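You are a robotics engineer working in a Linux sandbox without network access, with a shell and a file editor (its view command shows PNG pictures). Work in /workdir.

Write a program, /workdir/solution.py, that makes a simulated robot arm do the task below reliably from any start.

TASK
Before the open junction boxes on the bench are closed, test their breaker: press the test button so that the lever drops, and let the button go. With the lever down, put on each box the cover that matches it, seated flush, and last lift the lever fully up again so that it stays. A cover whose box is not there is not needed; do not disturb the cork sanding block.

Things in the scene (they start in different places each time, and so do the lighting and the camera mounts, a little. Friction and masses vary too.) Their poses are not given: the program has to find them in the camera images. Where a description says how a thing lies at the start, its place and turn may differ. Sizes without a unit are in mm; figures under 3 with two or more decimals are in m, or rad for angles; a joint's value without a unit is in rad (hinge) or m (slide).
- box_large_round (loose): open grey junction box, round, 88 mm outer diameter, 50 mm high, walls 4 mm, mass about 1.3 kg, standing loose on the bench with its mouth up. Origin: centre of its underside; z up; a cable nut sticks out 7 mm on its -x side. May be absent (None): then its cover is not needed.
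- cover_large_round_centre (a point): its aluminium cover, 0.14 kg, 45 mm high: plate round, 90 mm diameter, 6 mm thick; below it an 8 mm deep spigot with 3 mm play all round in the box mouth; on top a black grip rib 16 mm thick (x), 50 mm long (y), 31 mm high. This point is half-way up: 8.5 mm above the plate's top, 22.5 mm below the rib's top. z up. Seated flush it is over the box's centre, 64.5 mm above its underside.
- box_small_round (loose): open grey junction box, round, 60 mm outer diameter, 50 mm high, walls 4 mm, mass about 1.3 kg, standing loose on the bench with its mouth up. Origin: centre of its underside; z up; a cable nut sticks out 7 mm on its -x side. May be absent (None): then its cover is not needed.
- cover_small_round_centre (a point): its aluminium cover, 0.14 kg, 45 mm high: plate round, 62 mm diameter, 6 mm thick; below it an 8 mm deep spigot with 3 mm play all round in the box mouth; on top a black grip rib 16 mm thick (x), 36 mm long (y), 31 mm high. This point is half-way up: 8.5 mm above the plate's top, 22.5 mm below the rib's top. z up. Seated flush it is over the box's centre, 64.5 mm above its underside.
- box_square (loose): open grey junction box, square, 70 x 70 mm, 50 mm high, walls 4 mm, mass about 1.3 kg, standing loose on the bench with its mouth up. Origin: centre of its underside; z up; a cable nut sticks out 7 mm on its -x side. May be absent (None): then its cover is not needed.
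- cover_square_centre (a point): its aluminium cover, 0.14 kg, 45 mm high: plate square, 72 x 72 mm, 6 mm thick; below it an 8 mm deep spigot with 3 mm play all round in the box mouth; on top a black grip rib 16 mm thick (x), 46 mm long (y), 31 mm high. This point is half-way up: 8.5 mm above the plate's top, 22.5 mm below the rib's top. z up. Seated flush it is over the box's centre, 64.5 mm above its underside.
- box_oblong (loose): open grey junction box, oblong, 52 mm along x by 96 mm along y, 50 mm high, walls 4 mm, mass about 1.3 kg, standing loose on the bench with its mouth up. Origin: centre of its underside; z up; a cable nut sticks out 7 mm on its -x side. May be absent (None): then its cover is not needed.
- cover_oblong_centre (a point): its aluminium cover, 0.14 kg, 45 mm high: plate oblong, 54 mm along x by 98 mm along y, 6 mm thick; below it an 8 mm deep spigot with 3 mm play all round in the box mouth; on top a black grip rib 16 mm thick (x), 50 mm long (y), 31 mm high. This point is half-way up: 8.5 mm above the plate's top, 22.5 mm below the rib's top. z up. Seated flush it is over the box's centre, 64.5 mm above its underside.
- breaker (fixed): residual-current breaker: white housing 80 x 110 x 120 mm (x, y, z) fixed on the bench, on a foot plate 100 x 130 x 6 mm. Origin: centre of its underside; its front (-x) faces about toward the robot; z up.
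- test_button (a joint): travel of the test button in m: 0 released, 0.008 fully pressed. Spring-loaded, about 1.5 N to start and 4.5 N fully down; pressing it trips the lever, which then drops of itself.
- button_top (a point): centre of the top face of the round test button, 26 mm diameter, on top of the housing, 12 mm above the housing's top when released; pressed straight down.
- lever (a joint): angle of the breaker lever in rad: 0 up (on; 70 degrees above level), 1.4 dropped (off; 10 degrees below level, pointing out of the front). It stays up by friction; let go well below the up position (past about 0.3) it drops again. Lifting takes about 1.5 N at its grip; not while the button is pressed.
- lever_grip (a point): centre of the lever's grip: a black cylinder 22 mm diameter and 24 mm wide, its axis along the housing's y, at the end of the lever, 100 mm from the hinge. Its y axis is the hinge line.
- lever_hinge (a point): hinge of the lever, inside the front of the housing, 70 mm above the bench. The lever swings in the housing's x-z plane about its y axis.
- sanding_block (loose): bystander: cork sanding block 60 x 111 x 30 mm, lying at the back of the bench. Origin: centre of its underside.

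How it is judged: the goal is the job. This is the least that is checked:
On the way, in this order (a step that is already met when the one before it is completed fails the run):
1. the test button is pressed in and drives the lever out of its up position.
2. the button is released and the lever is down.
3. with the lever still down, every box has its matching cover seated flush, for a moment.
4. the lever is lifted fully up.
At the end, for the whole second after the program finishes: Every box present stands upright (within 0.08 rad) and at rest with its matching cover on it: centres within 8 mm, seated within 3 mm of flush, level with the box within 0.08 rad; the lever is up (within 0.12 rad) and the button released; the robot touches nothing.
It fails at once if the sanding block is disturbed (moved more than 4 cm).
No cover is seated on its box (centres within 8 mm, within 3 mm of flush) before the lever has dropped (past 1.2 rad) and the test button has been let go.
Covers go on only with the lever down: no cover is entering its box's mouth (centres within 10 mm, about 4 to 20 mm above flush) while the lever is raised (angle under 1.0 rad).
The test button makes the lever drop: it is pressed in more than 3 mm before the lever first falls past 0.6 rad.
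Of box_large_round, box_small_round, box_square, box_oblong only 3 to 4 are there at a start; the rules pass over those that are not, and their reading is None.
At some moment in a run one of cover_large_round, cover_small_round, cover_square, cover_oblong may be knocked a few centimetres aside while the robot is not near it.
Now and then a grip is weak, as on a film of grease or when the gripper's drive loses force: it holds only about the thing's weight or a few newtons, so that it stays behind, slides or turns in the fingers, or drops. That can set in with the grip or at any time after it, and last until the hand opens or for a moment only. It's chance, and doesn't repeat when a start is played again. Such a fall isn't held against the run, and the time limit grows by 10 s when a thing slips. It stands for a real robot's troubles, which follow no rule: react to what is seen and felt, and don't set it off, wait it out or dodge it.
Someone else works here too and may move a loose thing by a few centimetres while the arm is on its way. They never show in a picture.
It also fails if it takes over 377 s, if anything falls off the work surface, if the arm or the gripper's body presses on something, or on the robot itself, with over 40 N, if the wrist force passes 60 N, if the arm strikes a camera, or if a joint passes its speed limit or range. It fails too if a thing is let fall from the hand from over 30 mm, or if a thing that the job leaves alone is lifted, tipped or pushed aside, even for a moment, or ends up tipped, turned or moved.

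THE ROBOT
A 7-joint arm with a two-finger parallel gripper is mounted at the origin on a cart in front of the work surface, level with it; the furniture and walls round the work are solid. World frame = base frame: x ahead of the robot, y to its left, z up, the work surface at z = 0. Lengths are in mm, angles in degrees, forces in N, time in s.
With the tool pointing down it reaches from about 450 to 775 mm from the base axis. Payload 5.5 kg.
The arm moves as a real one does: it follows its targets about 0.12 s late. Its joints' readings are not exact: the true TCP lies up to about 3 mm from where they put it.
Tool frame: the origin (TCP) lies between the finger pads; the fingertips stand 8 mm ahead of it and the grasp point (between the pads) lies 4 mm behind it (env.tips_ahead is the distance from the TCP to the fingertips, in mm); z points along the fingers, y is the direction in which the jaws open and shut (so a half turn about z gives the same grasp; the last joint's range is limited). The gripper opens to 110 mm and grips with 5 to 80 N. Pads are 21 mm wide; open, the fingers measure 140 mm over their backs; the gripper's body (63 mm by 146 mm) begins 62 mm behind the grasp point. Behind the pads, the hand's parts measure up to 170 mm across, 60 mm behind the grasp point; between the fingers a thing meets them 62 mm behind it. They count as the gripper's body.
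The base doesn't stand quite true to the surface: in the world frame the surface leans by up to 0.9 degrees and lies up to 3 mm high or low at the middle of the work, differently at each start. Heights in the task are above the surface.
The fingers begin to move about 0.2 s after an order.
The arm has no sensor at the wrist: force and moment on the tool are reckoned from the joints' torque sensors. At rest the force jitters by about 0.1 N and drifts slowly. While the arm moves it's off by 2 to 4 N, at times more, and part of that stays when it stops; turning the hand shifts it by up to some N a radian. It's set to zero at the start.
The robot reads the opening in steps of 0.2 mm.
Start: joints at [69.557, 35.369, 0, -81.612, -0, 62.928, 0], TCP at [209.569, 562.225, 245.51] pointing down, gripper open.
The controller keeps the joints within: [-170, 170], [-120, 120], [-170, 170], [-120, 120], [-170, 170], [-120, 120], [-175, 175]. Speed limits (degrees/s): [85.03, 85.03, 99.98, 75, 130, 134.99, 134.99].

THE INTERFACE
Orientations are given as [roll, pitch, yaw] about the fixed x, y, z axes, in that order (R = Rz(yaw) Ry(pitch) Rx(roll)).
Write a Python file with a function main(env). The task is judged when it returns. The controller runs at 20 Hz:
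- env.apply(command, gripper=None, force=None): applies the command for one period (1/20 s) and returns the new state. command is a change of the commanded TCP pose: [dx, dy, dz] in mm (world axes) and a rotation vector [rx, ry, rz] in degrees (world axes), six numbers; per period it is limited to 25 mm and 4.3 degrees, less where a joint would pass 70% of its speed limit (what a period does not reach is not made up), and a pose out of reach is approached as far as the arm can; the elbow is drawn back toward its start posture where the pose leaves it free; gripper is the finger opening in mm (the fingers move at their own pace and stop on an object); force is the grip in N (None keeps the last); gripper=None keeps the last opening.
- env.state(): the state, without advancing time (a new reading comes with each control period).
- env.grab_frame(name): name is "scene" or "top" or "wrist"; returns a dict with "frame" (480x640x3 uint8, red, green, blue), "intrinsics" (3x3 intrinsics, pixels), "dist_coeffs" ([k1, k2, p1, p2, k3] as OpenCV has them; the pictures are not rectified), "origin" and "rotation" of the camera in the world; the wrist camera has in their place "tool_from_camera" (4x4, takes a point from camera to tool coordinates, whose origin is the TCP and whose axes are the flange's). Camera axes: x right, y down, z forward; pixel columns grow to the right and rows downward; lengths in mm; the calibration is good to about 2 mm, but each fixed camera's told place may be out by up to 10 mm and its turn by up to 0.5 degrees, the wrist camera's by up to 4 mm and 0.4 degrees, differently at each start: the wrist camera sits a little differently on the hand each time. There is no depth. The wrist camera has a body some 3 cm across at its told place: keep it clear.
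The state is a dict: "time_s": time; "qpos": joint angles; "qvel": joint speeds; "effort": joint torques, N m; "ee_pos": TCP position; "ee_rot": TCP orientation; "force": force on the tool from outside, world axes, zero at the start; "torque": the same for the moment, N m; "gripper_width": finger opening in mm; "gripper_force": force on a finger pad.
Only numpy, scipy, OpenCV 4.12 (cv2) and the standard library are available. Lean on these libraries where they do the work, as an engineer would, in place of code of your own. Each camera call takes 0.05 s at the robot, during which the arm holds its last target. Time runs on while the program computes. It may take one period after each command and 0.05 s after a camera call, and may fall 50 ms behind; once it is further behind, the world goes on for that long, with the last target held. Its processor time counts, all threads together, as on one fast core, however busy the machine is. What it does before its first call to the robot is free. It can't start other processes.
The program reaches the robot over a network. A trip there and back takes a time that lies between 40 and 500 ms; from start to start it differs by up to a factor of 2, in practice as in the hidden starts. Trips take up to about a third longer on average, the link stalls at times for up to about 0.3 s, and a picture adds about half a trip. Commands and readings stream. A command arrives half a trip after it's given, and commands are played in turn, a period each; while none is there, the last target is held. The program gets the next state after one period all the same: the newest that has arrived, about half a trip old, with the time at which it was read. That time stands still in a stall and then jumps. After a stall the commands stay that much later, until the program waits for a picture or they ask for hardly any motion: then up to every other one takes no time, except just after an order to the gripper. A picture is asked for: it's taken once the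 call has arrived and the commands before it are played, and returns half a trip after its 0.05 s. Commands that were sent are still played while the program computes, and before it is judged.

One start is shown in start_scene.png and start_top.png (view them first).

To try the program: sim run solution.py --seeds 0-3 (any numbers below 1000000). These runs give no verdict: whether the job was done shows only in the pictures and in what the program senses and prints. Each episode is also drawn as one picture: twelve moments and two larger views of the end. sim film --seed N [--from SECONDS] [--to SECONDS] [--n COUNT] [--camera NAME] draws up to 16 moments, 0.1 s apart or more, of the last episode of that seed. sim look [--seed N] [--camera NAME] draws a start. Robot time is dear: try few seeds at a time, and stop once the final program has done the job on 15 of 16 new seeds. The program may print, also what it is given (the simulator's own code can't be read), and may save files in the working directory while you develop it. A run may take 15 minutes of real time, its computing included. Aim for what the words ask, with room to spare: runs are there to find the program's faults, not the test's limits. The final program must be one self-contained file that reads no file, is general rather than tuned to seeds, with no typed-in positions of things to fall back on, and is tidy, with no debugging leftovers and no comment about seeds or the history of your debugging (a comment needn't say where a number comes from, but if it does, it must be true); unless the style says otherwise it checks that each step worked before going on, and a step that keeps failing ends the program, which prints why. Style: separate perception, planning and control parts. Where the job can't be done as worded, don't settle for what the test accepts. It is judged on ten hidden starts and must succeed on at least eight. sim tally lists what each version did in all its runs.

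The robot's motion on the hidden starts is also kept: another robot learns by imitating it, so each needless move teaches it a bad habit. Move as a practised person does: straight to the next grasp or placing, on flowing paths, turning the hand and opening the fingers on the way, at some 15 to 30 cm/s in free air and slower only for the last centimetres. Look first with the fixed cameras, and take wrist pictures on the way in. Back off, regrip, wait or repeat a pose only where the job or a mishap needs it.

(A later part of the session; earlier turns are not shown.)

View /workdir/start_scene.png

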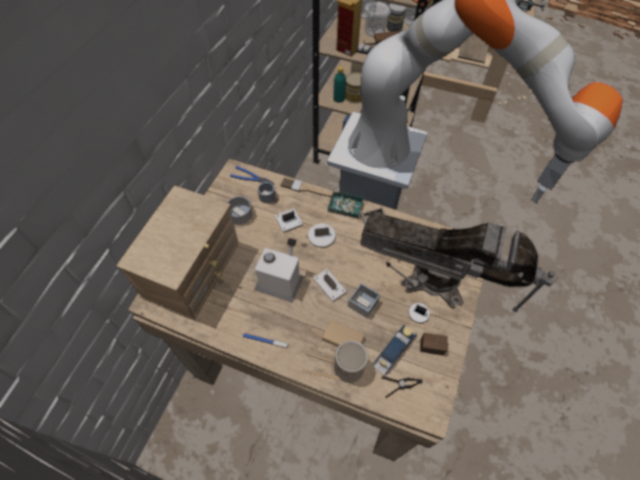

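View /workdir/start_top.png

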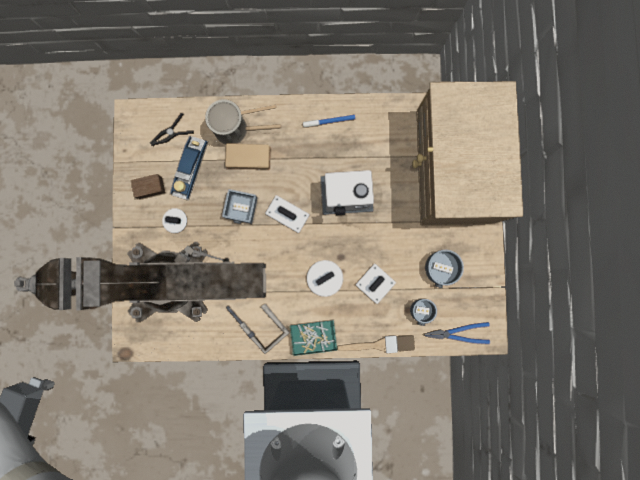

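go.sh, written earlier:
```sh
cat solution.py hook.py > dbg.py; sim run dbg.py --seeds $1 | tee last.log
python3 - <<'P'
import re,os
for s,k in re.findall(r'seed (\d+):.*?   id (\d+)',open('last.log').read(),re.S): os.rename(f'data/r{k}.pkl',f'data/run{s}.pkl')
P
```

```bash
cd /workdir && wc solution.py && sed -n 1,520p solution.py
```

```bash
cd /workdir && sed -n 521,1100p solution.py
```

```bash
cd /workdir && cat go.sh; cat hook0.py; echo ------; cat hook_drop.py; sim tally
```

```text
 1421  7945 66755 solution.py
"""Test the breaker, close the junction boxes, and switch the breaker on again.

Four parts: the geometry of the things, perception, planning, and control (the arm, then
the job's steps).  Lengths are in mm, angles in rad, forces in N and times in s.
"""
import itertools
from dataclasses import dataclass
from functools import partial

import cv2
import numpy as np
from scipy.ndimage import gaussian_filter1d
from scipy.optimize import least_squares
from scipy.spatial import ConvexHull
from scipy.spatial.transform import Rotation

cv2.setNumThreads(1)


class Failure(Exception):
    """A step that cannot be completed."""


# =======================================================================================
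# Geometry.  A pose is [x, y, z, yaw, tilt about x, tilt about y].
# =======================================================================================

@dataclass(frozen=True)
class Kind:
    """A size of box together with its cover."""
    name: str
    size: tuple          # of the box; the cover's plate is 2 mm larger
    rib: float           # length of the cover's grip rib
    symmetry: int        # ways round that the cover fits; 0 for a round one

    @property
    def plate(self):
        return self.size[0] + 2, self.size[1] + 2

    @property
    def flats(self):
        """Round things are faceted, and so look a little smaller than their diameter."""
        return 0.0 if self.symmetry else -0.45


KINDS = (Kind("large round", (88, 88), 50, 0), Kind("small round", (60, 60), 36, 0),
         Kind("square", (70, 70), 46, 4), Kind("oblong", (52, 96), 50, 2))

BOX_HEIGHT = 50.0
SPIGOT = 8.0             # a cover's origin is the centre of its spigot's underside
PLATE_TOP = 14.0
RIB_TOP = 45.0
RIB_THICKNESS = 16.0
SEAT = BOX_HEIGHT - SPIGOT               # origin of a seated cover over that of its box

HOUSING = (80.0, 110.0, 120.0)
BUTTON = np.array([-8.0, -27.0, 132.0])   # from the middle of the housing's underside,
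HINGE = np.array([-21.0, 27.0, 70.0])    # with x and y measured in wrist pictures
LEVER_LENGTH = 100.0
LEVER_UP, LEVER_DOWN = np.radians(70), np.radians(-10)     # above level

TIPS = 8.0               # fingertips ahead of the TCP
PAD = (21.0, 2.9)        # width and thickness of a finger pad
PAD_REAR = -18.4         # along the tool's z
GRIP_HEIGHT = 32.0       # of the TCP over the origin of a cover it holds
COVER_OPENING = 34.0     # of the fingers, round a rib
LEVER_OPENING = 42.0
DOWN = np.diag([1.0, -1.0, -1.0])        # a tool pose with no tilt points straight down


def wrap(angle, period=2 * np.pi):
    return (angle + period / 2) % period - period / 2


def turn(yaw):
    c, s = np.cos(yaw), np.sin(yaw)
    return np.array([[c, -s, 0], [s, c, 0], [0, 0, 1]])


def attitude(pose):
    return turn(pose[3]) @ cv2.Rodrigues(np.array([pose[4], pose[5], 0.0]))[0]


def attitudes(poses):
    leans = Rotation.from_rotvec(np.c_[poses[:, 4:], np.zeros(len(poses))])
    return (Rotation.from_rotvec(poses[:, 3:4] * [0, 0, 1]) * leans).as_matrix()


def to_world(pose, points):
    return np.asarray(points) @ attitude(pose).T + pose[:3]


def to_matrix(pose):
    matrix = np.eye(4)
    matrix[:3, :3], matrix[:3, 3] = attitude(pose), pose[:3]
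    return matrix


def to_pose(matrix, near_yaw=0.0):
    yaw = np.arctan2(matrix[1, 0] - matrix[0, 1], matrix[0, 0] + matrix[1, 1])
    lean = Rotation.from_matrix(turn(-yaw) @ matrix[:3, :3]).as_rotvec()
    return np.r_[matrix[:3, 3], near_yaw + wrap(yaw - near_yaw), lean[:2]]


def compose(pose, local):
    """A pose given in the frame of another."""
    return to_pose(to_matrix(pose) @ to_matrix(local), pose[3] + local[3])


def invert(pose):
    return to_pose(np.linalg.inv(to_matrix(pose)), -pose[3])


def upright(position, yaw):
    return np.array([*position, yaw, 0.0, 0.0])


def raised(height):
    return upright((0, 0, height), 0)


def tilt(pose):
    return np.hypot(pose[4], pose[5])


def outline(size, is_round=False):
    if is_round:
        a = np.linspace(0, 2 * np.pi, 40, endpoint=False)
        return np.c_[np.cos(a), np.sin(a)] * size / 2
    return np.array([[1, 1], [-1, 1], [-1, -1], [1, -1]]) * size / 2


def prism(polygon, low, high):
    return np.vstack([np.c_[polygon, np.full(len(polygon), z)] for z in (low, high)])


def rounded_block(size, low, high, radius):
    """Vertices of a block with rounded edges."""
    arc = np.radians([0, 30, 60, 90])
    octant = np.unique(np.round([[np.cos(a) * np.cos(b), np.sin(a) * np.cos(b), np.sin(b)]
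                                 for a in arc for b in arc], 6), axis=0)
    core = np.array([*size, high - low]) / 2 - radius
    return np.vstack([(core + radius * octant) * signs + [0, 0, (low + high) / 2]
                      for signs in itertools.product((-1, 1), repeat=3)])


def lever_grip(angle):
    """Centre of the lever's grip in the breaker's frame."""
    return HINGE + LEVER_LENGTH * np.array([-np.cos(angle), 0, np.sin(angle)])


# A model is a list of convex parts, nearest to a camera above first.  Each part is its
# vertices and the cue that sets its outline off: "dark", "light" or "hue".

def box_model(kind):
    return [(prism(outline(np.add(kind.size, kind.flats), not kind.symmetry), 0, BOX_HEIGHT), "hue")]


def cover_model(kind, plate_cue="hue"):
    """Hue sets off the whole plate, brightness only its top face."""
    rib = rounded_block((RIB_THICKNESS - 0.2, kind.rib - 0.3), PLATE_TOP + 0.7, RIB_TOP, 3.4)
    layers = [(-0.6, PLATE_TOP, PLATE_TOP)]
    if plate_cue == "hue":
        layers = [(-0.6, SPIGOT, PLATE_TOP), (0.4, SPIGOT + 0.7, PLATE_TOP - 0.7)]
    plate = [prism(outline(np.add(kind.plate, grown + kind.flats), not kind.symmetry), low, high)
             for grown, low, high in layers]
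    return [(rib, "dark"), (np.vstack(plate), plate_cue)]


def grip_model():
    drum = np.vstack([prism(outline((22, 22), True), -9.7, 9.7),
                      prism(outline((17.4, 17.4), True), -12, 12)])
    return [(drum[:, [0, 2, 1]], "dark")]


def breaker_model(housing_cue):
    button = np.vstack([prism(outline((36, 36), True), HOUSING[2], HOUSING[2] + 4.5),
                        prism(outline((26, 26), True), HOUSING[2], BUTTON[2])])
    return [(button + [*BUTTON[:2], 0], "dark"),
            (rounded_block(HOUSING[:2], 0, HOUSING[2], 4.0), housing_cue),
            (prism(outline((100, 130)) + [3.5, 0], 0, 6), "hue")]


def pads_model(opening):
    pad = prism(outline(PAD), PAD_REAR, TIPS)
    return [(pad + [0, side * (opening + PAD[1]) / 2, 0], "dark") for side in (-1, 1)]


def hand_outline(opening):
    """Convex pieces, in the tool frame, that cover what the wrist camera sees of the hand."""
    pieces = [prism(outline((42, 170)), -100, -66)]
    for side in (-1, 1):
        tip = np.c_[outline((23, 17)) + [0, side * (opening / 2 + 7.5)], np.full(4, TIPS)]
        root = np.c_[outline((30, 19)) + [0, side * (opening / 2 + 8.5)], np.full(4, -62)]
        pieces.append(np.vstack([tip, root]))
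    return pieces


# =======================================================================================
# Perception
# =======================================================================================

def transform(position, rpy_degrees):
    matrix = np.eye(4)
    matrix[:3, :3] = Rotation.from_euler("xyz", rpy_degrees, degrees=True).as_matrix()
    matrix[:3, 3] = position
    return matrix


def sample(image, pixels, border=cv2.BORDER_REPLICATE):
    return cv2.remap(image, pixels.astype(np.float32), None, cv2.INTER_LINEAR, borderMode=border)


class View:
    """A picture, its camera's pose, and a mask of the pixels that are not hidden.

    The things are grey and the bench is wood, so they are told apart by warmth (red over
    blue), which shadows leave unchanged.
    """

    def __init__(self, shot, camera):
        self.camera = camera
        self.matrix = np.asarray(shot["intrinsics"], float)
        self.distortion = np.asarray(shot["dist_coeffs"], float)
        red, green, blue = cv2.split(shot["frame"].astype(np.float32))
        self.light = (red + green + blue) / 3
        self.log_light = np.log(self.light + 10)
        self.tint = red - blue
        self.warmth = self.tint / (red + blue + 16)
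        wood = np.percentile(self.warmth[::4, ::4], 88)
        self.grey = np.clip((0.75 * wood - self.warmth) / (0.45 * wood), 0, 1).astype(np.float32)
        self.clear = np.zeros_like(self.light)
        self.clear[3:-3, 3:-3] = 1

    def project(self, points):
        local = (np.asarray(points) - self.camera[:3, 3]) @ self.camera[:3, :3]
        x = np.clip(local[..., :2] / np.maximum(local[..., 2:], 1.0), -1.2, 1.2)
        r2 = (x * x).sum(-1, keepdims=True)
        k1, k2, p1, p2, k3 = self.distortion
        x = x * (1 + r2 * (k1 + r2 * (k2 + r2 * k3)) + 2 * (x @ [[p2], [p1]])) + r2 * [p2, p1]
        return x * np.diag(self.matrix)[:2] + self.matrix[:2, 2]

    def hide(self, points, mask=None):
        """Mask out the picture of a convex body."""
        hull = cv2.convexHull(np.round(self.project(points)).astype(np.int32))
        mask = self.clear if mask is None else mask
        cv2.fillConvexPoly(mask, hull, 0)
        cv2.polylines(mask, [hull], True, 0, 5)


@dataclass
class Fit:
    pose: np.ndarray
    quality: float       # share of the visible outline that lies on edges
    seen: float          # share of the first part's outline that is visible


def best_fit(fits, enough=0.75, least=0.5):
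    """The first fit that is good enough, else the best; None if that one is poor too."""
    best = None
    for fit in fits:
        if fit.quality >= max(least, best.quality if best else 0):
            best = fit
            if fit.quality >= enough:
                break
    return best


def outline_samples(view, vertices, mask):
    """Points along the outline of a convex body: (first vertex, second vertex, share of the
    way), their outward normals in the picture, and the share of the outline that is visible."""
    pixels = view.project(vertices)
    first = cv2.convexHull(pixels.astype(np.float32), returnPoints=False).ravel()
    second = np.roll(first, -1)
    sides = pixels[second] - pixels[first]
    lengths = np.linalg.norm(sides, axis=1) + 1e-9
    ends = np.cumsum(lengths)
    count = int(np.clip(ends[-1] / 3, 24, 200))
    along = (np.arange(count) + 0.5) * ends[-1] / count
    k = np.searchsorted(ends, along)
    share = 1 - (ends[k] - along) / lengths[k]
    normals = sides[k][:, ::-1] * [1, -1] / lengths[k, None]
    at = pixels[first[k]] + share[:, None] * sides[k]
    keep = sample(mask, at[None], cv2.BORDER_CONSTANT)[0] > 0.99
    return first[k][keep], second[k][keep], share[keep, None], normals[keep], keep.mean()


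def find_edges(view, pixels, normals, cue, reach):
    """Offset along each normal of the edge that answers to the cue, and whether there is one."""
    step = 0.5
    offsets = np.arange(-reach - 3, reach + 3.01, step)
    lines = pixels[:, None] + offsets[None, :, None] * normals[:, None]

    def slope(image):
        return gaussian_filter1d(sample(image, lines), 0.7 / step, axis=1, order=1) / step

    if cue == "hue":     # a ratio picks the edge; a linear channel places it without bias
        strength, linear = np.abs(slope(view.warmth)) / 0.012, np.abs(slope(view.tint))
    else:
        sign = 1 if cue == "dark" else -1
        strength, linear = sign * slope(view.log_light) / 0.06, sign * slope(view.light)
    strength = strength * (sample(view.clear, lines, cv2.BORDER_CONSTANT) > 0.5)
    nearness = np.exp(-0.5 * (offsets / reach) ** 2) * (np.abs(offsets) <= reach)
    rows = np.arange(len(pixels))
    pick = np.argmax(strength * nearness, axis=1)
    near = np.abs(offsets[None] - offsets[pick, None]) <= 1.5
    peak = np.clip(np.argmax(np.where(near, linear, -1e9), axis=1), 1, len(offsets) - 2)
    a, b, c = (linear[rows, peak + k] for k in (-1, 0, 1))
    fine = np.clip(0.5 * (a - c) / np.minimum(a - 2 * b + c, -1e-6), -1, 1)
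    return offsets[peak] + fine * step, strength[rows, pick] > 1


def fit_model(view, model, start, spread, reaches=(12, 6, 3, 2), expected=None):
    """Move a model until its outlines lie on the picture's edges.

    `spread` is how far each number of the pose may lie from `expected`, or else from `start`.
    """
    start, spread = np.array(start, float), np.array(spread, float)
    expected = start if expected is None else expected
    pose = start.copy()
    for reach in reaches:
        mask = view.clear.copy()
        points, normals, edges, owner, found, seen = [], [], [], [], [], []
        for index, (vertices, cue) in enumerate(model):
            world = to_world(pose, vertices)
            first, second, share, normal, visible = outline_samples(view, world, mask)
            view.hide(world, mask)
            seen.append(visible)
            if len(first):
                point = vertices[first] * (1 - share) + vertices[second] * share
                pixels = view.project(to_world(pose, point))
                offset, strong = find_edges(view, pixels, normal, cue, reach)
                points.append(point)
                normals.append(normal)
                edges.append(pixels + offset[:, None] * normal)
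                found.append(strong)
                owner.append(np.full(len(point), index))
        if sum(f.sum() for f in found) < 10:
            return Fit(start, 0.0, seen[0])
        points, normals, edges, owner, found = map(
            np.concatenate, (points, normals, edges, owner, found))

        def misfit(p):
            return ((view.project(to_world(p, points)) - edges) * normals).sum(1)

        def residuals(p, scale=reach / 3):
            robust = scale * np.arctan(misfit(p)[found] / scale)
            return np.r_[robust, (p - expected) / spread]

        pose = least_squares(residuals, pose, x_scale=spread, method="lm",
                             ftol=1e-3, max_nfev=60).x
    hit = found & (np.abs(misfit(pose)) < 1.2)
    support = [hit[owner == index].mean() for index, share in enumerate(seen) if share > 0.1]
    return Fit(pose, min(support) if max(seen) > 0.4 else 0.0, seen[0])


def fit_pale(view, model_for, start, spread, expected=None, reach=4):
    """Fit a pale thing.  Brightness tells its top from other grey things close by, but that
    edge moves with the lighting, so hue has the last word."""
    expected = start if expected is None else expected
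    rough = fit_model(view, model_for("light"), start, spread, (11, 5, 2), expected)
    fine = fit_model(view, model_for("hue"), rough.pose, spread, (reach, 2), expected)
    return Fit(fine.pose, max(rough.quality, fine.quality), fine.seen)


class Chart:
    """A picture laid out over a patch of the bench, in which to search for things."""

    def __init__(self, view, low, high, cell, floor=0.0):
        self.view, self.cell, self.floor = view, cell, floor
        self.x, self.y = np.meshgrid(np.arange(low[0], high[0], cell),
                                     np.arange(low[1], high[1], cell), indexing="ij")
        self.pixels = {}

    def layer(self, image, z):
        if z not in self.pixels:
            self.pixels[z] = self.view.project(
                np.dstack([self.x, self.y, np.full_like(self.x, self.floor + z)]))
        return sample(image, self.pixels[z])

    def stencil(self, size, is_round, yaw, inner, outer):
        """Weights of a band from `inner` to `outer` mm outside a shape's outline."""
        n = int((np.hypot(*size) / 2 + max(outer, 0)) / self.cell) + 1
        u, v = np.mgrid[-n:n + 1, -n:n + 1] * self.cell
        u, v = u * np.cos(yaw) + v * np.sin(yaw), v * np.cos(yaw) - u * np.sin(yaw)
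        if is_round:
            distance = np.hypot(u, v) - size[0] / 2
        else:
            distance = np.maximum(np.abs(u) - size[0] / 2, np.abs(v) - size[1] / 2)
        band = np.clip(np.minimum(distance - inner, outer - distance) / self.cell + 0.5, 0, 1)
        return (band / band.sum()).astype(np.float32)

    @staticmethod
    def correlate(image, stencil):
        return cv2.filter2D(image, -1, stencil, borderType=cv2.BORDER_REPLICATE)

    def shape_scores(self, size, is_round, yaws, low, high):
        """For each yaw, how well a grey upright body on a bare bench fits at each place."""
        known = self.layer(self.view.clear, low) * self.layer(self.view.clear, high)
        grey = np.minimum(self.layer(self.view.grey, low), self.layer(self.view.grey, high))
        grey = (grey - 0.5) * known
        scores = []
        for yaw in yaws:
            rim = self.stencil(size, is_round, yaw, -7, 0)
            core = self.stencil(size, is_round, yaw, -99, 0)
            around = self.stencil(size, is_round, yaw, 0, 7)
            pad = (len(around) - len(rim)) // 2
            scores.append(self.correlate(grey, np.pad(0.6 * rim + 0.4 * core, pad) - around))
        return np.array(scores)

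    def rib_scores(self, kind, yaws):
        """For each yaw, how much a dark rib stands out at each place, from 0 to 1."""
        shade = np.maximum(*(self.layer(self.view.log_light, z) for z in (PLATE_TOP, RIB_TOP - 3)))
        plate = self.layer(self.view.log_light, PLATE_TOP)
        size = (RIB_THICKNESS, kind.rib)
        contrast = np.array([self.correlate(plate, self.stencil(size, False, yaw, 4, 12))
                             - self.correlate(shade, self.stencil(size, False, yaw, -99, -1))
                             for yaw in yaws])
        return np.tanh(np.maximum(contrast, 0) / 0.5)

    def scores(self, role, kind=None):
        """The best score at each place for a "box", "cover" or "breaker", and its yaw."""
        yaws = np.radians(np.arange(-90, 90, 10))
        if role == "breaker":
            score = self.shape_scores((88, 118), False, yaws, 3, HOUSING[2])
            white = self.layer(self.view.log_light, HOUSING[2])
            top = np.array([self.correlate(white, self.stencil(HOUSING[:2], False, yaw, -8, 0))
                            - self.correlate(white, self.stencil(HOUSING[:2], False, yaw, 0, 8))
                            for yaw in yaws])
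            score = score + np.tanh(top)
        elif role == "cover":
            is_round = not kind.symmetry
            score = self.shape_scores(kind.plate, is_round, yaws[:1] if is_round else yaws,
                                      SPIGOT, PLATE_TOP) + 0.6 * (self.rib_scores(kind, yaws) - 1)
        else:
            yaws = {0: yaws[9:10], 4: yaws[5:14], 2: yaws}[kind.symmetry]
            score = (self.shape_scores(kind.size, not kind.symmetry, yaws, 0, BOX_HEIGHT)
                     - 0.6 * self.rib_scores(kind, np.radians([0, 45, 90, 135])).max(0))
        return score.max(0), yaws[score.argmax(0)]

    def best(self, score, yaw):
        at = np.unravel_index(np.argmax(score), score.shape)
        return np.array([self.x[at], self.y[at], self.floor, yaw[at], 0, 0]), score[at]


def survey(view):
    """Poses of all the things within reach, keyed by (role, kind), from a fixed camera."""
    chart = Chart(view, (280, -540), (830, 520), 3.5)
    radius = np.hypot(chart.x, chart.y)
    free = (radius > 390) & (radius < 820)
    things = {}
    keys = [("breaker", None)] + [(role, kind) for role in ("cover", "box") for kind in KINDS]
    maps = {key: chart.scores(*key) for key in keys}
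    while maps:
        ranked = {key: chart.best(np.where(free, score, -1), yaw)
                  for key, (score, yaw) in maps.items()}
        key = max(ranked, key=lambda k: ranked[k][1])
        pose, score = ranked[key]
        del maps[key]
        if score < (0.52 if key[0] == "box" else 0.42):      # only a box may be absent
            continue
        things[key] = pose
        free &= np.hypot(chart.x - pose[0], chart.y - pose[1]) > (70 if key[1] is None else 50)
    return things


def calibrate_mount(shot, opening):
    """The wrist camera's pose in the tool frame, corrected by where it sees the finger pads."""
    told = np.asarray(shot["tool_from_camera"], float)
    lens = told[:3, 3]
    model = [(vertices - lens, cue) for vertices, cue in pads_model(opening)]
    fit = fit_model(View(shot, told), model, [*lens, 0, 0, 0], [3, 3, 3, 0.004, 0.004, 0.004],
                    reaches=(16, 8, 4, 2))
    if fit.quality < 0.6:
        raise Failure("the finger pads are not where the wrist camera should see them")
    back = attitude(fit.pose).T
    mount = np.eye(4)
    mount[:3, :3] = back @ told[:3, :3]
    mount[:3, 3] = lens + back @ (lens - fit.pose[:3])
    return mount


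STANDING = (20, 20, 6, 0.3, 0.012, 0.012)      # spread of a pose about a find on the chart
LEANING = (20, 20, 20, 0.3, 0.25, 0.25)


def chart_finds(view, role, kind, near, reach, floor, count=3):
    """The likeliest poses of a thing within `reach` of a place, best first, with their scores."""
    chart = Chart(view, near[:2] - reach - 65, near[:2] + reach + 65, 3.0, floor)
    score, yaw = chart.scores(role, kind)
    score[np.hypot(chart.x - near[0], chart.y - near[1]) > reach] = -1
    for _ in range(count):
        pose, value = chart.best(score, yaw)
        if value < 0.1:
            return
        yield pose, value
        score[np.hypot(chart.x - pose[0], chart.y - pose[1]) < 20] = -1


def locate_breaker(view, near):
    """Pose of the breaker, or None.  The foot's edge may run just outside the housing's."""
    fit = best_fit(fit_pale(view, breaker_model, start, STANDING, reach=2)
                   for start, _ in chart_finds(view, "breaker", None, near, 45, near[2]))
    return fit and fit.pose


def locate_box(view, kind, near, reach):
    """Pose of an open box, or None."""
    fit = best_fit(fit_model(view, box_model(kind), start, STANDING)
                   for start, _ in chart_finds(view, "box", kind, near, reach, near[2]))
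    return fit.pose if fit and fit.seen > 0.5 else None


def locate_cover(view, kind, near, reach, floors):
    """Pose of a cover that stands or leans at about one of the heights `floors`, or None."""
    model_for = partial(cover_model, kind)

    def fits():
        finds = []
        for floor in floors:
```

```text
            for start, score in chart_finds(view, "cover", kind, near, reach, floor, 2):
                finds.append((score, start))
                yield fit_pale(view, model_for, start, STANDING)
                yield fit_pale(view, model_for, start, LEANING)
        for _, start in sorted(finds, key=lambda find: -find[0])[:2]:
            for lean in itertools.product((-0.35, 0, 0.35), repeat=2):
                yield fit_pale(view, model_for, np.r_[start[:4], lean], LEANING)

    fit = best_fit(fits(), enough=0.8, least=0.6)
    return fit and fit.pose


def track_cover(view, kind, expected):
    """Pose of a cover between the fingers, which may have slid or turned there, or None."""
    def fits():
        for drop, pitch in itertools.product((0, 8, -6, 15), (0, 0.2, -0.2)):
            pivot = compose(expected, np.array([0, 0, GRIP_HEIGHT - drop, 0, pitch, 0]))
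            start = compose(pivot, raised(-GRIP_HEIGHT))
            yield fit_pale(view, partial(cover_model, kind), start, (6, 6, 6, 0.1, 0.03, 0.03), expected)

    fit = best_fit(fits(), enough=0.7, least=0.45)
    return fit and fit.pose


def locate_lever(view, breaker, likely):
    """The lever's angle above level and the place of its grip; None if it isn't seen."""
    def fits():
        for angle in (likely, *np.linspace(LEVER_DOWN, LEVER_UP, 17)):
            start = upright(to_world(breaker, lever_grip(angle)), breaker[3])
            yield fit_model(view, grip_model(), start, (3, 3, 1.5, 0.01, 0.01, 0.01))

    fit = best_fit(fits(), enough=0.7, least=0.55)
    if fit is None:
        return None
    arm = (fit.pose[:3] - breaker[:3]) @ attitude(breaker) - HINGE
    return np.arctan2(arm[2], -arm[0]), fit.pose[:3]


def cover_is_amiss(view, kind, seated):
    """Whether a picture shows the place of a seated cover, but not the cover there."""
    plate = to_world(seated, prism(outline(kind.plate, True) * 1.3, PLATE_TOP, RIB_TOP))
    if sample(view.clear, view.project(plate)[None]).mean() < 0.95:
        return False
    pose, score = next(chart_finds(view, "cover", kind, seated, 50, seated[2]), (seated, 0))
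    return score < 0.3 or np.linalg.norm(pose[:2] - seated[:2]) > 14


# =======================================================================================
# Planning.  The hand is a set of level discs, its surroundings a set of upright solids.
# =======================================================================================

def block(x, y, top):
    """A solid: x, y, yaw, half length, half width, radius added all round, top."""
    return [np.mean(x), np.mean(y), 0, np.ptp(x) / 2, np.ptp(y) / 2, 0, top]


def solid(pose, size, is_round, top):
    extent = (0, 0, size[0] / 2) if is_round else (size[0] / 2, size[1] / 2, 0)
    return [pose[0], pose[1], pose[3], *extent, pose[2] + top]


def lever_solids(breaker, angle):
    grip = lever_grip(angle)
    parts = [(grip, (22, 24), 11)] + [(HINGE + share * (grip - HINGE), (40 * np.cos(angle), 10), 8)
                                      for share in (0.4, 0.75)]
    return np.array([solid(upright(to_world(breaker, centre), breaker[3]), size, False, top)
                     for centre, size, top in parts])


# Keep-out zones round the cell's furniture, measured in the cameras' pictures.
FURNITURE = [
    block((445, 526), (84, 200), 195), block((445, 526), (200, 310), 205),      # vise
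    block((440, 530), (310, 365), 245), block((438, 533), (365, 400), 285),
    block((432, 543), (400, 640), 305), block((400, 570), (180, 430), 85),
    block((690, 835), (245, 335), 70),                                          # hand plane
    block((609, 920), (-490, -294), 230), block((735, 780), (-294, -264), 215),  # cabinet
    block((280, 378), (-70, 40), 30), block((280, 430), (40, 180), 20),          # small tools
]
WALL_Y = -530.0
WRIST = 275.5            # from the TCP to the wrist's centre
WRIST_GIRTH = 88.0       # room that the wrist needs from the wall
MARGIN = 18.0            # kept round every obstacle on the way
CLUTTER = 90.0           # nothing loose stands higher, wherever it has been moved to
CRUISE = 260.0           # mm/s
TURN_RATE = 1.4          # rad/s
JOINT_RATES = 0.58 * np.radians([85, 85, 75, 130, 135, 135])     # all joints but the third
PERIOD = 0.05
STAND_OFF = 95.0         # from a grasp back to where its picture is taken


def hand_discs(opening):
    """Fingers, body, camera and wrist: x, y, height over the TCP, radius."""
    discs = [(x, side * (opening / 2 + 7.5), -TIPS, 8) for side in (-1, 1) for x in (-4, 4)]
    span = max(44, opening / 2 - 3)
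    discs += [(0, y, z, 35) for y in np.linspace(-span, span, 5) for z in (64, 125)]
    discs += [(-82, 0, 108, 22), (-82, 0, 145, 22), (-50, 0, 108, 22),
              (0, 0, 140, 55), (0, 0, 195, 62), (0, 0, 235, 70), (0, 0, WRIST, 70)]
    return np.array(discs, float)


def footprint(size, is_round, spacing=5.0):
    """Points along a thing's outline, as discs of no radius."""
    corners = np.pad(outline(size, is_round), ((0, 0), (0, 2)))
    if is_round:
        return corners[::int(spacing / 10) + 1]
    return np.vstack([np.linspace(a, b, int(np.linalg.norm(b - a) / spacing) + 1, endpoint=False)
                      for a, b in zip(corners, np.roll(corners, -1, axis=0))])


def cover_discs(kind, in_hand):
    discs = np.array([[0, 0, 0, kind.plate[0] / 2]])
    if kind.symmetry:
        discs = np.vstack([discs, footprint(kind.plate, False, 40)])
    return np.c_[to_world(in_hand, discs[:, :3]), discs[:, 3]]


def place_discs(poses, discs):
    """Centres of the discs at each pose, with the heights of their lowest points."""
    centres = poses[:, None, :3] + discs[:, :3] @ attitudes(poses).transpose(0, 2, 1)
    centres[..., 2] -= np.hypot(poses[:, 4:5], poses[:, 5:6]) * discs[:, 3]
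    return centres


def gaps(poses, discs, solids):
    """For each pose, disc and solid: the level distance, and the height of disc over solid."""
    x, y, z = np.moveaxis(place_discs(poses, discs)[..., None], 2, 0)
    dx, dy = x - solids[:, 0], y - solids[:, 1]
    c, s = np.cos(solids[:, 2]), np.sin(solids[:, 2])
    u = np.maximum(np.abs(c * dx + s * dy) - solids[:, 3], 0)
    v = np.maximum(np.abs(c * dy - s * dx) - solids[:, 4], 0)
    return np.hypot(u, v) - solids[:, 5] - discs[:, 3:4], z - solids[:, 6]


def safe_heights(poses, discs, solids, margins=MARGIN):
    """The lowest height of the TCP that keeps the margins, at each pose."""
    beside, above = gaps(poses, discs, solids)
    return np.where(beside < margins, poses[:, 2, None, None] + MARGIN - above, 0).max(axis=(1, 2))


def wall_gaps(poses, discs):
    discs = np.vstack([discs, (0, 0, WRIST, WRIST_GIRTH)])
    return (place_discs(poses, discs)[..., 1] - discs[:, 3] - WALL_Y).min(axis=1)


def clearance(poses, discs, solids):
    """Room round the hand's body, camera and wrist at each pose and straight above it."""
    body = discs[discs[:, 2] > 0]
    beside, above = gaps(poses, body, solids)
    room = np.where(above > 2, np.maximum(beside, 3 * above), beside).min(axis=(1, 2))
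    return np.minimum(room, wall_gaps(poses, body))


def finger_room(poses, opening, solids):
    beside, above = gaps(poses, hand_discs(opening)[:4], solids)
    return np.where(above > 2, 99, beside).min(axis=(1, 2))


def joint_angles(poses):
    """All joints but the third, which stays near zero: the elbow is over the arm's plane."""
    upper, fore = 420.0, 400.0
    frames = attitudes(poses)
    wrist = poses[:, :3] + WRIST * frames[:, :, 2] - [0, 0, 360]
    radius, rise = np.hypot(wrist[:, 0], wrist[:, 1]), wrist[:, 2]
    cosine = (radius ** 2 + rise ** 2 - upper ** 2 - fore ** 2) / (2 * upper * fore)
    elbow = np.arccos(np.clip(cosine, -1, 1))
    shoulder = (np.arctan2(radius, rise)
                - np.arctan2(fore * np.sin(elbow), upper + fore * np.cos(elbow)))
    base = np.arctan2(wrist[:, 1], wrist[:, 0])
    forearm = Rotation.from_euler("ZY", np.c_[base, shoulder + elbow])
    hand = (forearm.inv() * Rotation.from_matrix(frames @ DOWN)).as_euler("ZYZ")
    spin = base + np.pi - poses[:, 3]
    return np.c_[base, shoulder, -elbow, hand[:, :2], spin + wrap(hand[:, 2] - spin)]


def reachable(poses):
    q = np.degrees(joint_angles(poses))
    return (q[:, 2] > -117.5) & (q[:, 2] < -32) & (q[:, 4] > 18) & (np.abs(q[:, 5]) < 163)


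def unwound(pose):
    """The same tool pose, with its yaw counted as the last joint can take it."""
    middle = np.arctan2(pose[1], pose[0]) + np.pi
    return np.r_[pose[:3], middle + wrap(pose[3] - middle), pose[4:]]


def resample(path, spacing=2.0):
    steps = np.linalg.norm(np.diff(path, axis=0) * [1, 1, 1, 100, 100, 100], axis=1)
    along = np.r_[0, np.cumsum(steps + 1e-6)]
    at = np.linspace(0, along[-1], int(along[-1] / spacing) + 2)
    return np.column_stack([np.interp(at, along, column) for column in path.T])


def route(start, goal, discs, solids, floor=0.0):
    """The shortest of a few arcs from one pose to another that pass over the obstacles.

    The hand turns on the way, and leaves and arrives upright where things stand close by.
    Where it starts or ends inside the margin of something tall, it only keeps that distance.
    """
    beside, above = gaps(np.array([start, goal]), discs, solids)
    tight = (above < MARGIN) & (beside > 4) & ((discs[:, 2:3] > 0) | (solids[:, 6] > CLUTTER + 15))
    margins = np.minimum(np.where(tight, 0.8 * beside, MARGIN).min(axis=0), MARGIN)
    share = np.linspace(0, 1, 41)
    shift = goal[:2] - start[:2]
    options = []
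    for bow in (0, 0.08, -0.08, 0.16, -0.16):
        path = start + share[:, None] * (goal - start)
        path[:, :2] += 4 * bow * (share * (1 - share))[:, None] * [-shift[1], shift[0]]
        low = np.maximum(safe_heights(path, discs, solids, margins), floor - discs[:, 2].min())
        low = np.max([low, np.r_[low[1:], 0], np.r_[0, low[:-1]]], axis=0)
        low[0], low[-1] = max(low[0], start[2]), max(low[-1], goal[2])
        hull = ConvexHull(np.c_[np.r_[share, 0, 1] * 500, np.r_[low, -100, -100]]).vertices
        hull = np.sort(hull[hull < len(share)])
        path[:, 2] = np.interp(share, share[hull], low[hull])
        wall = wall_gaps(path, discs)
        scrape = max(min(MARGIN, wall[0], wall[-1]) - wall.min(), 0)
        faults = 100 * scrape + 50 * np.count_nonzero(~reachable(path))
        path = np.vstack([start, path, goal])
        length = np.linalg.norm(np.diff(path[:, :3], axis=0), axis=1).sum()
        options.append((length + 0.5 * path[:, 2].max() + faults, path))
    return min(options, key=lambda option: option[0])[1]


def trajectory(path, slow_over=0.0, slow_speed=CRUISE, top_speed=CRUISE):
    """One pose per control period along a path, with its corners and ends rounded off.

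    The last `slow_over` mm are covered at `slow_speed`.
    """
    path = resample(np.array(path))
    steps = np.linalg.norm(np.diff(path[:, :3], axis=0), axis=1)
    done = np.cumsum(steps)
    left = np.maximum(done[-1] - done - slow_over, 0)
    speed = np.minimum(np.minimum(slow_speed + 7 * left, 90 + 4 * done), top_speed)
    swings = np.abs(np.diff(joint_angles(path), axis=0))
    spans = np.max([steps / speed, (swings / JOINT_RATES).max(axis=1),
                    np.linalg.norm(np.diff(path[:, 3:], axis=0), axis=1) / TURN_RATE], axis=0)
    times = np.r_[0, np.cumsum(spans + 1e-9)]
    blend = 5            # periods
    ticks = np.arange(1 - blend, np.ceil(times[-1] / PERIOD) + blend + 1) * PERIOD
    poses = np.column_stack([np.interp(ticks, times, column) for column in path.T])
    return gaussian_filter1d(poses, 2.0, axis=0, mode="nearest", radius=blend)


def crowding(poses, discs, solids):
    """A cost, in seconds, for poses that leave the hand little room or are out of reach."""
    return (0.03 * np.maximum(18 - clearance(poses, discs, solids), 0) ** 2
            + 100 * ~reachable(poses))


def leg_time(distance, turned):
    return max(distance / CRUISE, abs(turned) / TURN_RATE) + 0.3 * abs(turned)


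def box_in_view(tools, box, kind, in_hand, mount):
    """For each tool pose, the share of a box's rim seen past the fingers and the held cover."""
    rim = to_world(box, footprint(kind.size, not kind.symmetry, 10)[:, :3] + [0, 0, BOX_HEIGHT])
    lens = DOWN @ mount[:3, 3]
    rays = (rim[None] - tools[:, None, :3]) @ attitudes(tools) - lens
    local = rays @ DOWN @ mount[:3, :3]
    framed = (np.abs(local[..., :2] / local[..., 2:]) < [0.66, 0.46]).all(axis=2)
    x, y, _ = np.moveaxis(lens - rays * (lens[2] + TIPS) / rays[..., 2:], 2, 0)
    past_hand = (x < -16) | ((np.abs(y) > 38) & (x < 25))
    eye, rays = to_world(invert(in_hand), lens), rays @ attitude(in_hand)
    x, y, _ = np.moveaxis(eye + rays * (PLATE_TOP - eye[2]) / rays[..., 2:], 2, 0)
    width, length = np.array(kind.plate) / 2 + 5
    behind = (np.abs(x) < width) & (np.abs(y) < length) if kind.symmetry else np.hypot(x, y) < width
    return (framed & past_hand & ~behind).mean(axis=1)


def box_viewpoint(start, seat, box, kind, in_hand, solids, mount):
    """The pose nearest to the way from `start` to `seat` from which the box can be seen,
    and the length of the way through it."""
    discs = np.vstack([hand_discs(RIB_THICKNESS), cover_discs(kind, in_hand)])
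    radius, bearing = np.meshgrid(np.arange(45, 140, 15), np.radians(np.arange(0, 360, 20)))
    tools = np.tile(seat, (radius.size, 1))
    tools[:, 0] += (radius * np.cos(bearing)).ravel()
    tools[:, 1] += (radius * np.sin(bearing)).ravel()
    tools[:, 2] = np.maximum(safe_heights(tools, discs, solids), CLUTTER + GRIP_HEIGHT + 30)
    way = (np.linalg.norm(tools[:, :3] - start[:3], axis=1)
           + 1.3 * np.linalg.norm(tools[:, :3] - seat[:3], axis=1))
    way += 1000 * np.maximum(0.85 - box_in_view(tools, box, kind, in_hand, mount), 0)
    way += 1000 * ~reachable(tools) + 50 * np.maximum(MARGIN - wall_gaps(tools, discs), 0)
    return tools[np.argmin(way)], way.min()


def plan_carry(tool, in_hand, box, kind, solids, mount):
    """The cost of taking a held cover to its box, the viewpoint on the way, and the seat."""
    if kind.symmetry:
        yaws = box[3] + np.arange(kind.symmetry) * 2 * np.pi / kind.symmetry
    else:
        yaws = tool[3] + in_hand[3] + np.arange(12) * np.pi / 6
    seats = np.array([unwound(compose(upright(box[:3] + [0, 0, SEAT], yaw), invert(in_hand)))
                      for yaw in yaws])
    crowded = crowding(seats, hand_discs(COVER_OPENING), solids)
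    options = []
    for k in np.argsort(crowded + 0.5 * np.abs(seats[:, 3] - tool[3]))[:5]:
        viewpoint, way = box_viewpoint(tool, seats[k], box, kind, in_hand, solids, mount)
        cost = leg_time(way, seats[k, 3] - tool[3]) + way / CRUISE + crowded[k]
        options.append((cost, viewpoint, seats[k]))
    return min(options, key=lambda option: option[0])


def plan_grasp(start, cover, box, kind, solids, mount):
    """The tool pose on a cover's rib, and the cover's pose in the hand, that make for the
    easiest pick and carry.

    Where room is short the hand leans along the rib, and stays so until the cover is seated;
    or it leans a little across the rib, and the cover rights itself to the jaws.
    """
    if tilt(cover) < 0.05:
        cover = upright(cover[:3], cover[3])
    pitches, rolls = np.radians(np.arange(-24, 25, 8)), np.radians(np.arange(-16, 17, 4))
    options = []
    for quarter, pitch in itertools.product((-np.pi / 2, np.pi / 2), pitches):
        holds = [np.array([0, 0, GRIP_HEIGHT + 15 * abs(roll), quarter, roll, pitch]) for roll in rolls]
        tools = np.array([unwound(compose(cover, hold)) for hold in holds])
        costs = crowding(tools, hand_discs(COVER_OPENING), solids) + 15 * np.abs(rolls) + 5 * abs(pitch)
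        tool = tools[np.argmin(costs)]
        cost = costs.min() + leg_time(np.linalg.norm(tool[:3] - start[:3]), tool[3] - start[3])
        options.append((cost, tool, invert(holds[len(rolls) // 2])))
    best = (np.inf,)
    least_carry = 2 * np.linalg.norm(box[:2] - cover[:2]) / CRUISE + 1.0
    for cost, tool, in_hand in sorted(options, key=lambda option: option[0])[:8]:
        if cost + least_carry < best[0]:
            cost += plan_carry(tool, in_hand, box, kind, solids, mount)[0]
            best = min(best, (cost, tool, in_hand), key=lambda option: option[0])
    return best[1:]


def rib_opening(grasp, solids):
    """The opening for coming down round a rib, narrowed where something stands close by."""
    for opening in (COVER_OPENING, 28):
        if finger_room(grasp[None], opening, solids)[0] > 3:
            return opening
    return 23


def plan_box_grasp(start, box, kind, solids):
    """The tool pose and the opening for taking a box across its walls."""
    options = []
    for step in np.arange(0, 2 * np.pi - 1e-6, np.pi / (2 if kind.symmetry else 12)):
        opening = min(kind.size[round(step / (np.pi / 2) + 1) % 2] + 12, 110)
        tool = unwound(upright(box[:3] + [0, 0, BOX_HEIGHT - 14 + TIPS], box[3] + step))
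        cost = (crowding(tool[None], hand_discs(opening), solids)[0] + abs(tool[3] - start[3]) / 2
                + 3 * max(5 - finger_room(tool[None], opening, solids)[0], 0))
        options.append((cost, tool, opening))
    return min(options, key=lambda option: option[0])[1:]


def gap_to(solids, pose, size, is_round):
    return gaps(pose[None], footprint(size, is_round), solids)[0].min()


def way_out(pose, size, is_round, tool, opening, lever, others):
    """The shortest level shift of a held thing that takes it well clear of the lever's place."""
    distances, bearings = np.arange(5, 100, 5), np.radians(np.arange(0, 360, 15))
    shifts = np.zeros((len(bearings), len(distances), 6))
    shifts[..., 0], shifts[..., 1] = np.outer(np.cos(bearings), distances), np.outer(np.sin(bearings), distances)
    grid, shifts = shifts.shape[:2], shifts.reshape(-1, 6)
    others = others[gaps(pose[None], np.zeros((1, 4)), others)[0].ravel() < 220]
    shape = footprint(size, is_round, 10)
    from_lever = gaps(pose + shifts, shape, lever)[0].min(axis=(1, 2)).reshape(grid)
    room = np.min([gaps(pose + shifts, shape, others)[0].min(axis=(1, 2)),
                   finger_room(tool + shifts, opening, others),
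                   clearance(tool + shifts, hand_discs(opening), others)], axis=0).reshape(grid)
    cost = (distances + 4 * np.maximum(24 - from_lever, 0) + 30 * np.maximum(12 - from_lever, 0)
            + 3 * np.maximum(15 - room, 0) + 100 * np.maximum(5 - np.minimum.accumulate(room, axis=1), 0)
            + 1000 * ~reachable(tool + shifts).reshape(grid))
    return shifts[np.argmin(cost)]


def plan_lever(breaker, angle, grip, solids):
    """The opening and the path for raising the lever by the ends of its grip.

    Beside a closed box the fingertips stay above its cover and pinch only the top of the grip.
    """
    height = to_world(breaker, lever_grip(angle))[2]
    tool = upright((*grip[:2], height), breaker[3] + np.pi)
    options = []
    for opening in (42, 34, 30):
        beside = gaps(tool[None], hand_discs(opening)[:4], solids)[0][0].min(axis=0)
        tips = max([height - 11, *(solids[beside < 3, 6] + 2)])
        options.append((tips, -opening))
    tips, opening = min(options)
    if tips > height + 8:
        raise Failure("there is no room for the fingers at the lever's grip")
    pinch = 0.45 * (tips - height + 11)      # the middle of the pinch, over the grip's axis
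    angles = np.linspace(angle, LEVER_UP + 0.06, 30)     # the pads slide once the lever is home
    arc = to_world(breaker, [lever_grip(a) + pinch * np.array([np.sin(a - angle), 0, np.cos(a - angle)])
                             for a in angles])
    arc += [*grip[:2], tips + TIPS] - arc[0]
    return -opening, np.array([upright(point, tool[3]) for point in arc])


def next_kind(start, things, kinds, finish):
    """The first kind in the order of work that has the least empty travel."""
    def travel(order):
        ends = [start] + [things["box", kind] for kind in order]
        targets = [things["cover", kind] for kind in order] + [finish]
        return sum(np.linalg.norm(a[:2] - b[:2]) for a, b in zip(ends, targets))

    return min(itertools.permutations(kinds), key=travel)[0]


# =======================================================================================
# Control: the arm
# =======================================================================================

class Arm:
    """Streams poses to the robot and takes pictures."""

    def __init__(self, env):
        self.env = env
        self.state = env.state()
        self.pose = np.zeros(6)
        self.pose = unwound(self.measured())       # the pose last commanded
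        self.opening = self.state["gripper_width"]
        self.order, self.order_wait = {}, 0
        self.mount = calibrate_mount(env.grab_frame("wrist"), self.opening)

    def measured(self):
        matrix = transform(self.state["ee_pos"], self.state["ee_rot"])
        matrix[:3, :3] = matrix[:3, :3] @ DOWN
        return to_pose(matrix, self.pose[3])

    def set_fingers(self, opening, force=None, after=0.0):
        """The order goes out with the commands that follow."""
        self.opening = opening
        self.order, self.order_wait = dict(gripper=opening, force=force), round(after / PERIOD)

    def step(self, pose):
        swing = Rotation.from_matrix(attitude(pose) @ attitude(self.pose).T).as_rotvec(degrees=True)
        order = self.order if self.order_wait == 0 else {}
        self.order_wait -= 1
        self.state = self.env.apply(np.r_[pose[:3] - self.pose[:3], swing], **order)
        self.pose = pose.copy()

    def hold(self, seconds):
        for _ in range(round(seconds / PERIOD)):
            self.step(self.pose)

    def follow(self, poses, stop=None):
        """Run through a trajectory.  Returns False, having braked, if `stop` came true."""
        for index, pose in enumerate(poses):
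            self.step(pose)
            if stop and stop(self.state):
                ahead = poses[min(index + 1, len(poses) - 1)] - pose
                if np.linalg.norm(ahead[:3]) > 4:
                    for share in (0.7, 0.45, 0.2):
                        self.step(self.pose + share * ahead)
                return False
        return True

    def yield_to_contact(self):
        """Take back the part of the command that has run on past an obstacle."""
        self.step(self.measured())

    def wrist_view(self, settle=0.1, free=True):
        """A wrist picture at rest.  A hand that is `free` of contact stands at its command,
        so that the reading corrects whatever the controller has cut short."""
        self.hold(settle)
        shot = self.env.grab_frame("wrist")
        self.state = self.env.state()
        if free:
            self.pose = self.measured()
        tool = transform(self.state["ee_pos"], self.state["ee_rot"])
        view = View(shot, tool @ self.mount)
        for piece in hand_outline(self.state["gripper_width"]):
            view.hide(piece @ tool[:3, :3].T + tool[:3, 3])
        return view

    def top_view(self, shift):
        """A picture from the top camera, taken to stand `shift` from its told place."""
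        shot = self.env.grab_frame("top")
        view = View(shot, transform(shot["origin"] + shift, shot["rotation"]))
        base, shoulder = joint_angles(self.pose[None])[0, :2]
        elbow = turn(base) @ [420 * np.sin(shoulder), 0, 360 + 420 * np.cos(shoulder)]
        chain = [np.array([0, 0, 360]), elbow, *to_world(self.pose, [(0, 0, WRIST), (0, 0, 90)])]
        girth = prism(outline((200, 200), True), -30, 30)
        for a, b in zip(chain, chain[1:]):
            view.hide(np.vstack([a + girth, b + girth]))
        return view


# =======================================================================================
# Control: the job
# =======================================================================================

COVER_FORCE = 14.0       # low enough for the rib to slide before the stiff arm presses hard
LEVER_FORCE = 10.0       # low enough for the grip to turn between the pads
BOX_FORCE = 40.0
TRIES = 5


def lost(state):
    return state["gripper_width"] < RIB_THICKNESS - 5


class Job:
    def __init__(self, env):
        self.arm = Arm(env)
        self.shift = np.zeros(3)           # of the top camera from its told place
        self.things = survey(self.arm.top_view(self.shift))
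        self.kinds = [kind for kind in KINDS if ("box", kind) in self.things]
        self.closed = set()
        self.lever = LEVER_UP
        self.in_hand = None                # pose of the held cover in the tool's frame
        needed = [("breaker", None)] + [("cover", kind) for kind in self.kinds]
        if len(self.kinds) < 3 or any(key not in self.things for key in needed):
            raise Failure("the top camera does not show the breaker, three boxes and their covers")

    def run(self):
        self.clear_lever_way(self.find_breaker())
        for _ in range(TRIES):
            if self.lever == LEVER_UP:
                self.trip_breaker()
            while len(self.closed) < len(self.kinds):
                todo = [kind for kind in self.kinds if kind not in self.closed]
                grip = to_world(self.breaker, lever_grip(LEVER_DOWN))
                self.close_box(next_kind(self.arm.pose, self.things, todo, grip))
            view = self.look_at_lever()
            if self.covers_in_place(view) and self.covers_in_place(self.raise_lever(view)):
                return self.say("done: the boxes are closed and the breaker is on")
        raise Failure("the covers do not stay on their boxes")

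    # ---- shared by the steps

    @property
    def breaker(self):
        return self.things["breaker", None]

    def say(self, text):
        print(f"{self.arm.state['time_s']:5.1f} s  {text}")

    def solids(self, without=None, lever=True):
        rows = FURNITURE + [solid(self.breaker, HOUSING[:2], False, HOUSING[2] + 5),
                            solid(self.breaker, (104, 130), False, 6)]
        if lever:
            rows += list(lever_solids(self.breaker, self.lever))
        for (role, kind), pose in self.things.items():
            if role == "box" and (role, kind) != without:
                rows.append(solid(pose, kind.size, not kind.symmetry, BOX_HEIGHT))
            elif role == "cover" and (role, kind) != without:
                rows.append(solid(pose, kind.plate, not kind.symmetry, PLATE_TOP))
                rows.append(solid(pose, (RIB_THICKNESS, kind.rib), False, RIB_TOP))
        return np.array(rows)

    def update(self, key, pose):
        moved = np.linalg.norm(pose[:2] - self.things[key][:2])
        if moved > 15:
            self.say(f"the {key[1].name} {key[0]} is {moved:.0f} mm from where it was expected")
        self.things[key] = pose

    def move(self, goal, load=None, floor=0.0, lead=(), stop=None, **pace):
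        """Go to a pose, first through the poses `lead`; `load` is the kind of cover held."""
        discs = hand_discs(RIB_THICKNESS if load else self.arm.opening)
        if load:
            discs = np.vstack([discs, cover_discs(load, self.in_hand)])
        lead = [self.arm.pose, *lead]
        path = route(lead[-1], goal, discs, self.solids(("cover", load)), floor)
        return self.arm.follow(trajectory([*lead, *path], **pace), stop)

    def hover(self, target, distance):
        """Go to where the hand points at a tool pose from `distance` away, or as near to
        there as the surroundings allow."""
        discs, solids = hand_discs(self.arm.opening), self.solids()
        goal = compose(target, raised(distance))[None]
        goal[0, :2] *= np.clip(np.hypot(*goal[0, :2]), 420, 760) / np.hypot(*goal[0, :2])
        goal[0, 1] += max(12 - wall_gaps(goal, discs)[0], 0)
        if min(clearance(goal, discs, solids)[0], finger_room(goal, self.arm.opening, solids)[0]) < 6:
            goal[0, 2] = max(goal[0, 2], safe_heights(goal, discs, solids)[0])
        self.move(goal[0], floor=CLUTTER + MARGIN)

    def pressed_by(self, newtons):
        """A test for an upward force on the hand, over the force that is read now."""
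        rest = self.arm.state["force"][2]
        return lambda state: state["force"][2] - rest > newtons

    def take(self, grasp, opening, force):
        """Go down to a grasp and close the fingers; False if the way down is blocked."""
        if clearance(grasp[None], hand_discs(opening), np.array(FURNITURE))[0] < -4:
```

```text
cat solution.py hook.py > dbg.py; sim run dbg.py --seeds $1 | tee last.log
python3 - <<'P'
import re,os
for s,k in re.findall(r'seed (\d+):.*?   id (\d+)',open('last.log').read(),re.S): os.rename(f'data/r{k}.pkl',f'data/run{s}.pkl')
P

import pickle as _pk, time as _t
_main=main
_FITS=[]
def _spy(name):
    f=globals()[name]
    def g(*a,**k):
        t=_t.process_time();r=f(*a,**k);dt=_t.process_time()-t
        if name=='best_fit':
            if r is None: print('        fit NONE %.2fs'%dt)
            else: print('        fit',r.pose[:3].round(1),np.degrees(r.pose[3:]).round(1),'q %.2f seen %.2f'%(r.quality,r.seen),'%.2fs'%dt)
        return r
    globals()[name]=g
_spy('best_fit')
class _Env:
    def __init__(s,e): s.e=e;s.log=[];s.pics=[]
    def state(s): return s.e.state()
    def apply(s,c,**k):
        r=s.e.apply(c,**k);s.log.append((np.array(c),k,r));return r
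    def grab_frame(s,n):
        f=s.e.grab_frame(n);s.pics.append((n,f,s.e.state(),len(s.log)));return f
def main(env):
    np.set_printoptions(suppress=True)
    e=_Env(env)
    try: _main(e)
    finally:
        k=int(e.pics[1][1]['origin'][0]*1000);print('   id',k)
        _pk.dump((e.log,e.pics),open(f'/workdir/data/r{k}.pkl','wb'))
------

import pickle as _pk, time as _t
_main=main
_FITS=[]
def _spy(name):
    f=globals()[name]
    def g(*a,**k):
        t=_t.process_time();r=f(*a,**k);dt=_t.process_time()-t
        if name=='best_fit':
            if r is None: print('        fit NONE %.2fs'%dt)
            else: print('        fit',r.pose[:3].round(1),np.degrees(r.pose[3:]).round(1),'q %.2f seen %.2f'%(r.quality,r.seen),'%.2fs'%dt)
        return r
    globals()[name]=g
_spy('best_fit')
class _Env:
    def __init__(s,e): s.e=e;s.log=[];s.pics=[]
    def state(s): return s.e.state()
    def apply(s,c,**k):
        r=s.e.apply(c,**k);s.log.append((np.array(c),k,r));return r
    def grab_frame(s,n):
        f=s.e.grab_frame(n);s.pics.append((n,f,s.e.state(),len(s.log)));return f
def main(env):
    np.set_printoptions(suppress=True)
    e=_Env(env)
    try: _main(e)
    finally:
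        k=int(e.pics[1][1]['origin'][0]*1000);print('   id',k)
        _pk.dump((e.log,e.pics),open(f'/workdir/data/r{k}.pkl','wb'))
_ap=_Env.apply
def _apply(s,c,**k):
    st=s.e.state();n=getattr(s,'n',0);d=getattr(s,'drop',0)
    if d>0:
        s.drop-=1
        if d==1:k=dict(gripper=0)
    elif n<3 and 15<st['gripper_width']<17 and st['ee_pos'][2]>135 and np.hypot(*c[:2])>6 and st['time_s']>getattr(s,'t',0)+14:
        s.n=n+1;s.t=st['time_s'];s.drop=4;k=dict(gripper=19);print('   DROP',st['time_s'],st['ee_pos'])
    return _ap(s,c,**k)
_Env.apply=_apply
version 1, probe0.py: 1 runs, on seeds 0; peak wrist force 0 N, highest fall 0 mm, largest shift of a thing to be left alone 0 mm
version 2, probe0.py: 16 runs, on seeds 0-15; peak wrist force 0 N, highest fall 0 mm, largest shift of a thing to be left alone 0 mm
version 3, probe1.py: 1 runs, on seeds 0; peak wrist force 50 N, highest fall 0 mm, largest shift of a thing to be left alone 0 mm
version 4, dbg.py: 1 runs, on seeds 0; peak wrist force 3 N, highest fall 0 mm, largest shift of a thing to be left alone 0 mm
version 5, dbg.py: 4 runs, on seeds 0,4,9,14; peak wrist force 60 N, highest fall 0 mm, largest shift of a thing to be left alone 0 mm
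version 6, dbg.py: 4 runs, on seeds 4-5,9,14; peak wrist force 29 N, highest fall 0 mm, largest shift of a thing to be left alone 0 mm
version 7, dbg.py: 4 runs, on seeds 11-13,15; peak wrist force 24 N, highest fall 0 mm, largest shift of a thing to be left alone 0 mm
version 8, dbg.py: 6 runs, on seeds 16-21; peak wrist force 30 N, highest fall 0 mm, largest shift of a thing to be left alone 0 mm
version 9, dbg.py: 1 runs, on seeds 3; peak wrist force 62 N, highest fall 48 mm, largest shift of a thing to be left alone 0 mm
The program as it stands hasn't run.
```

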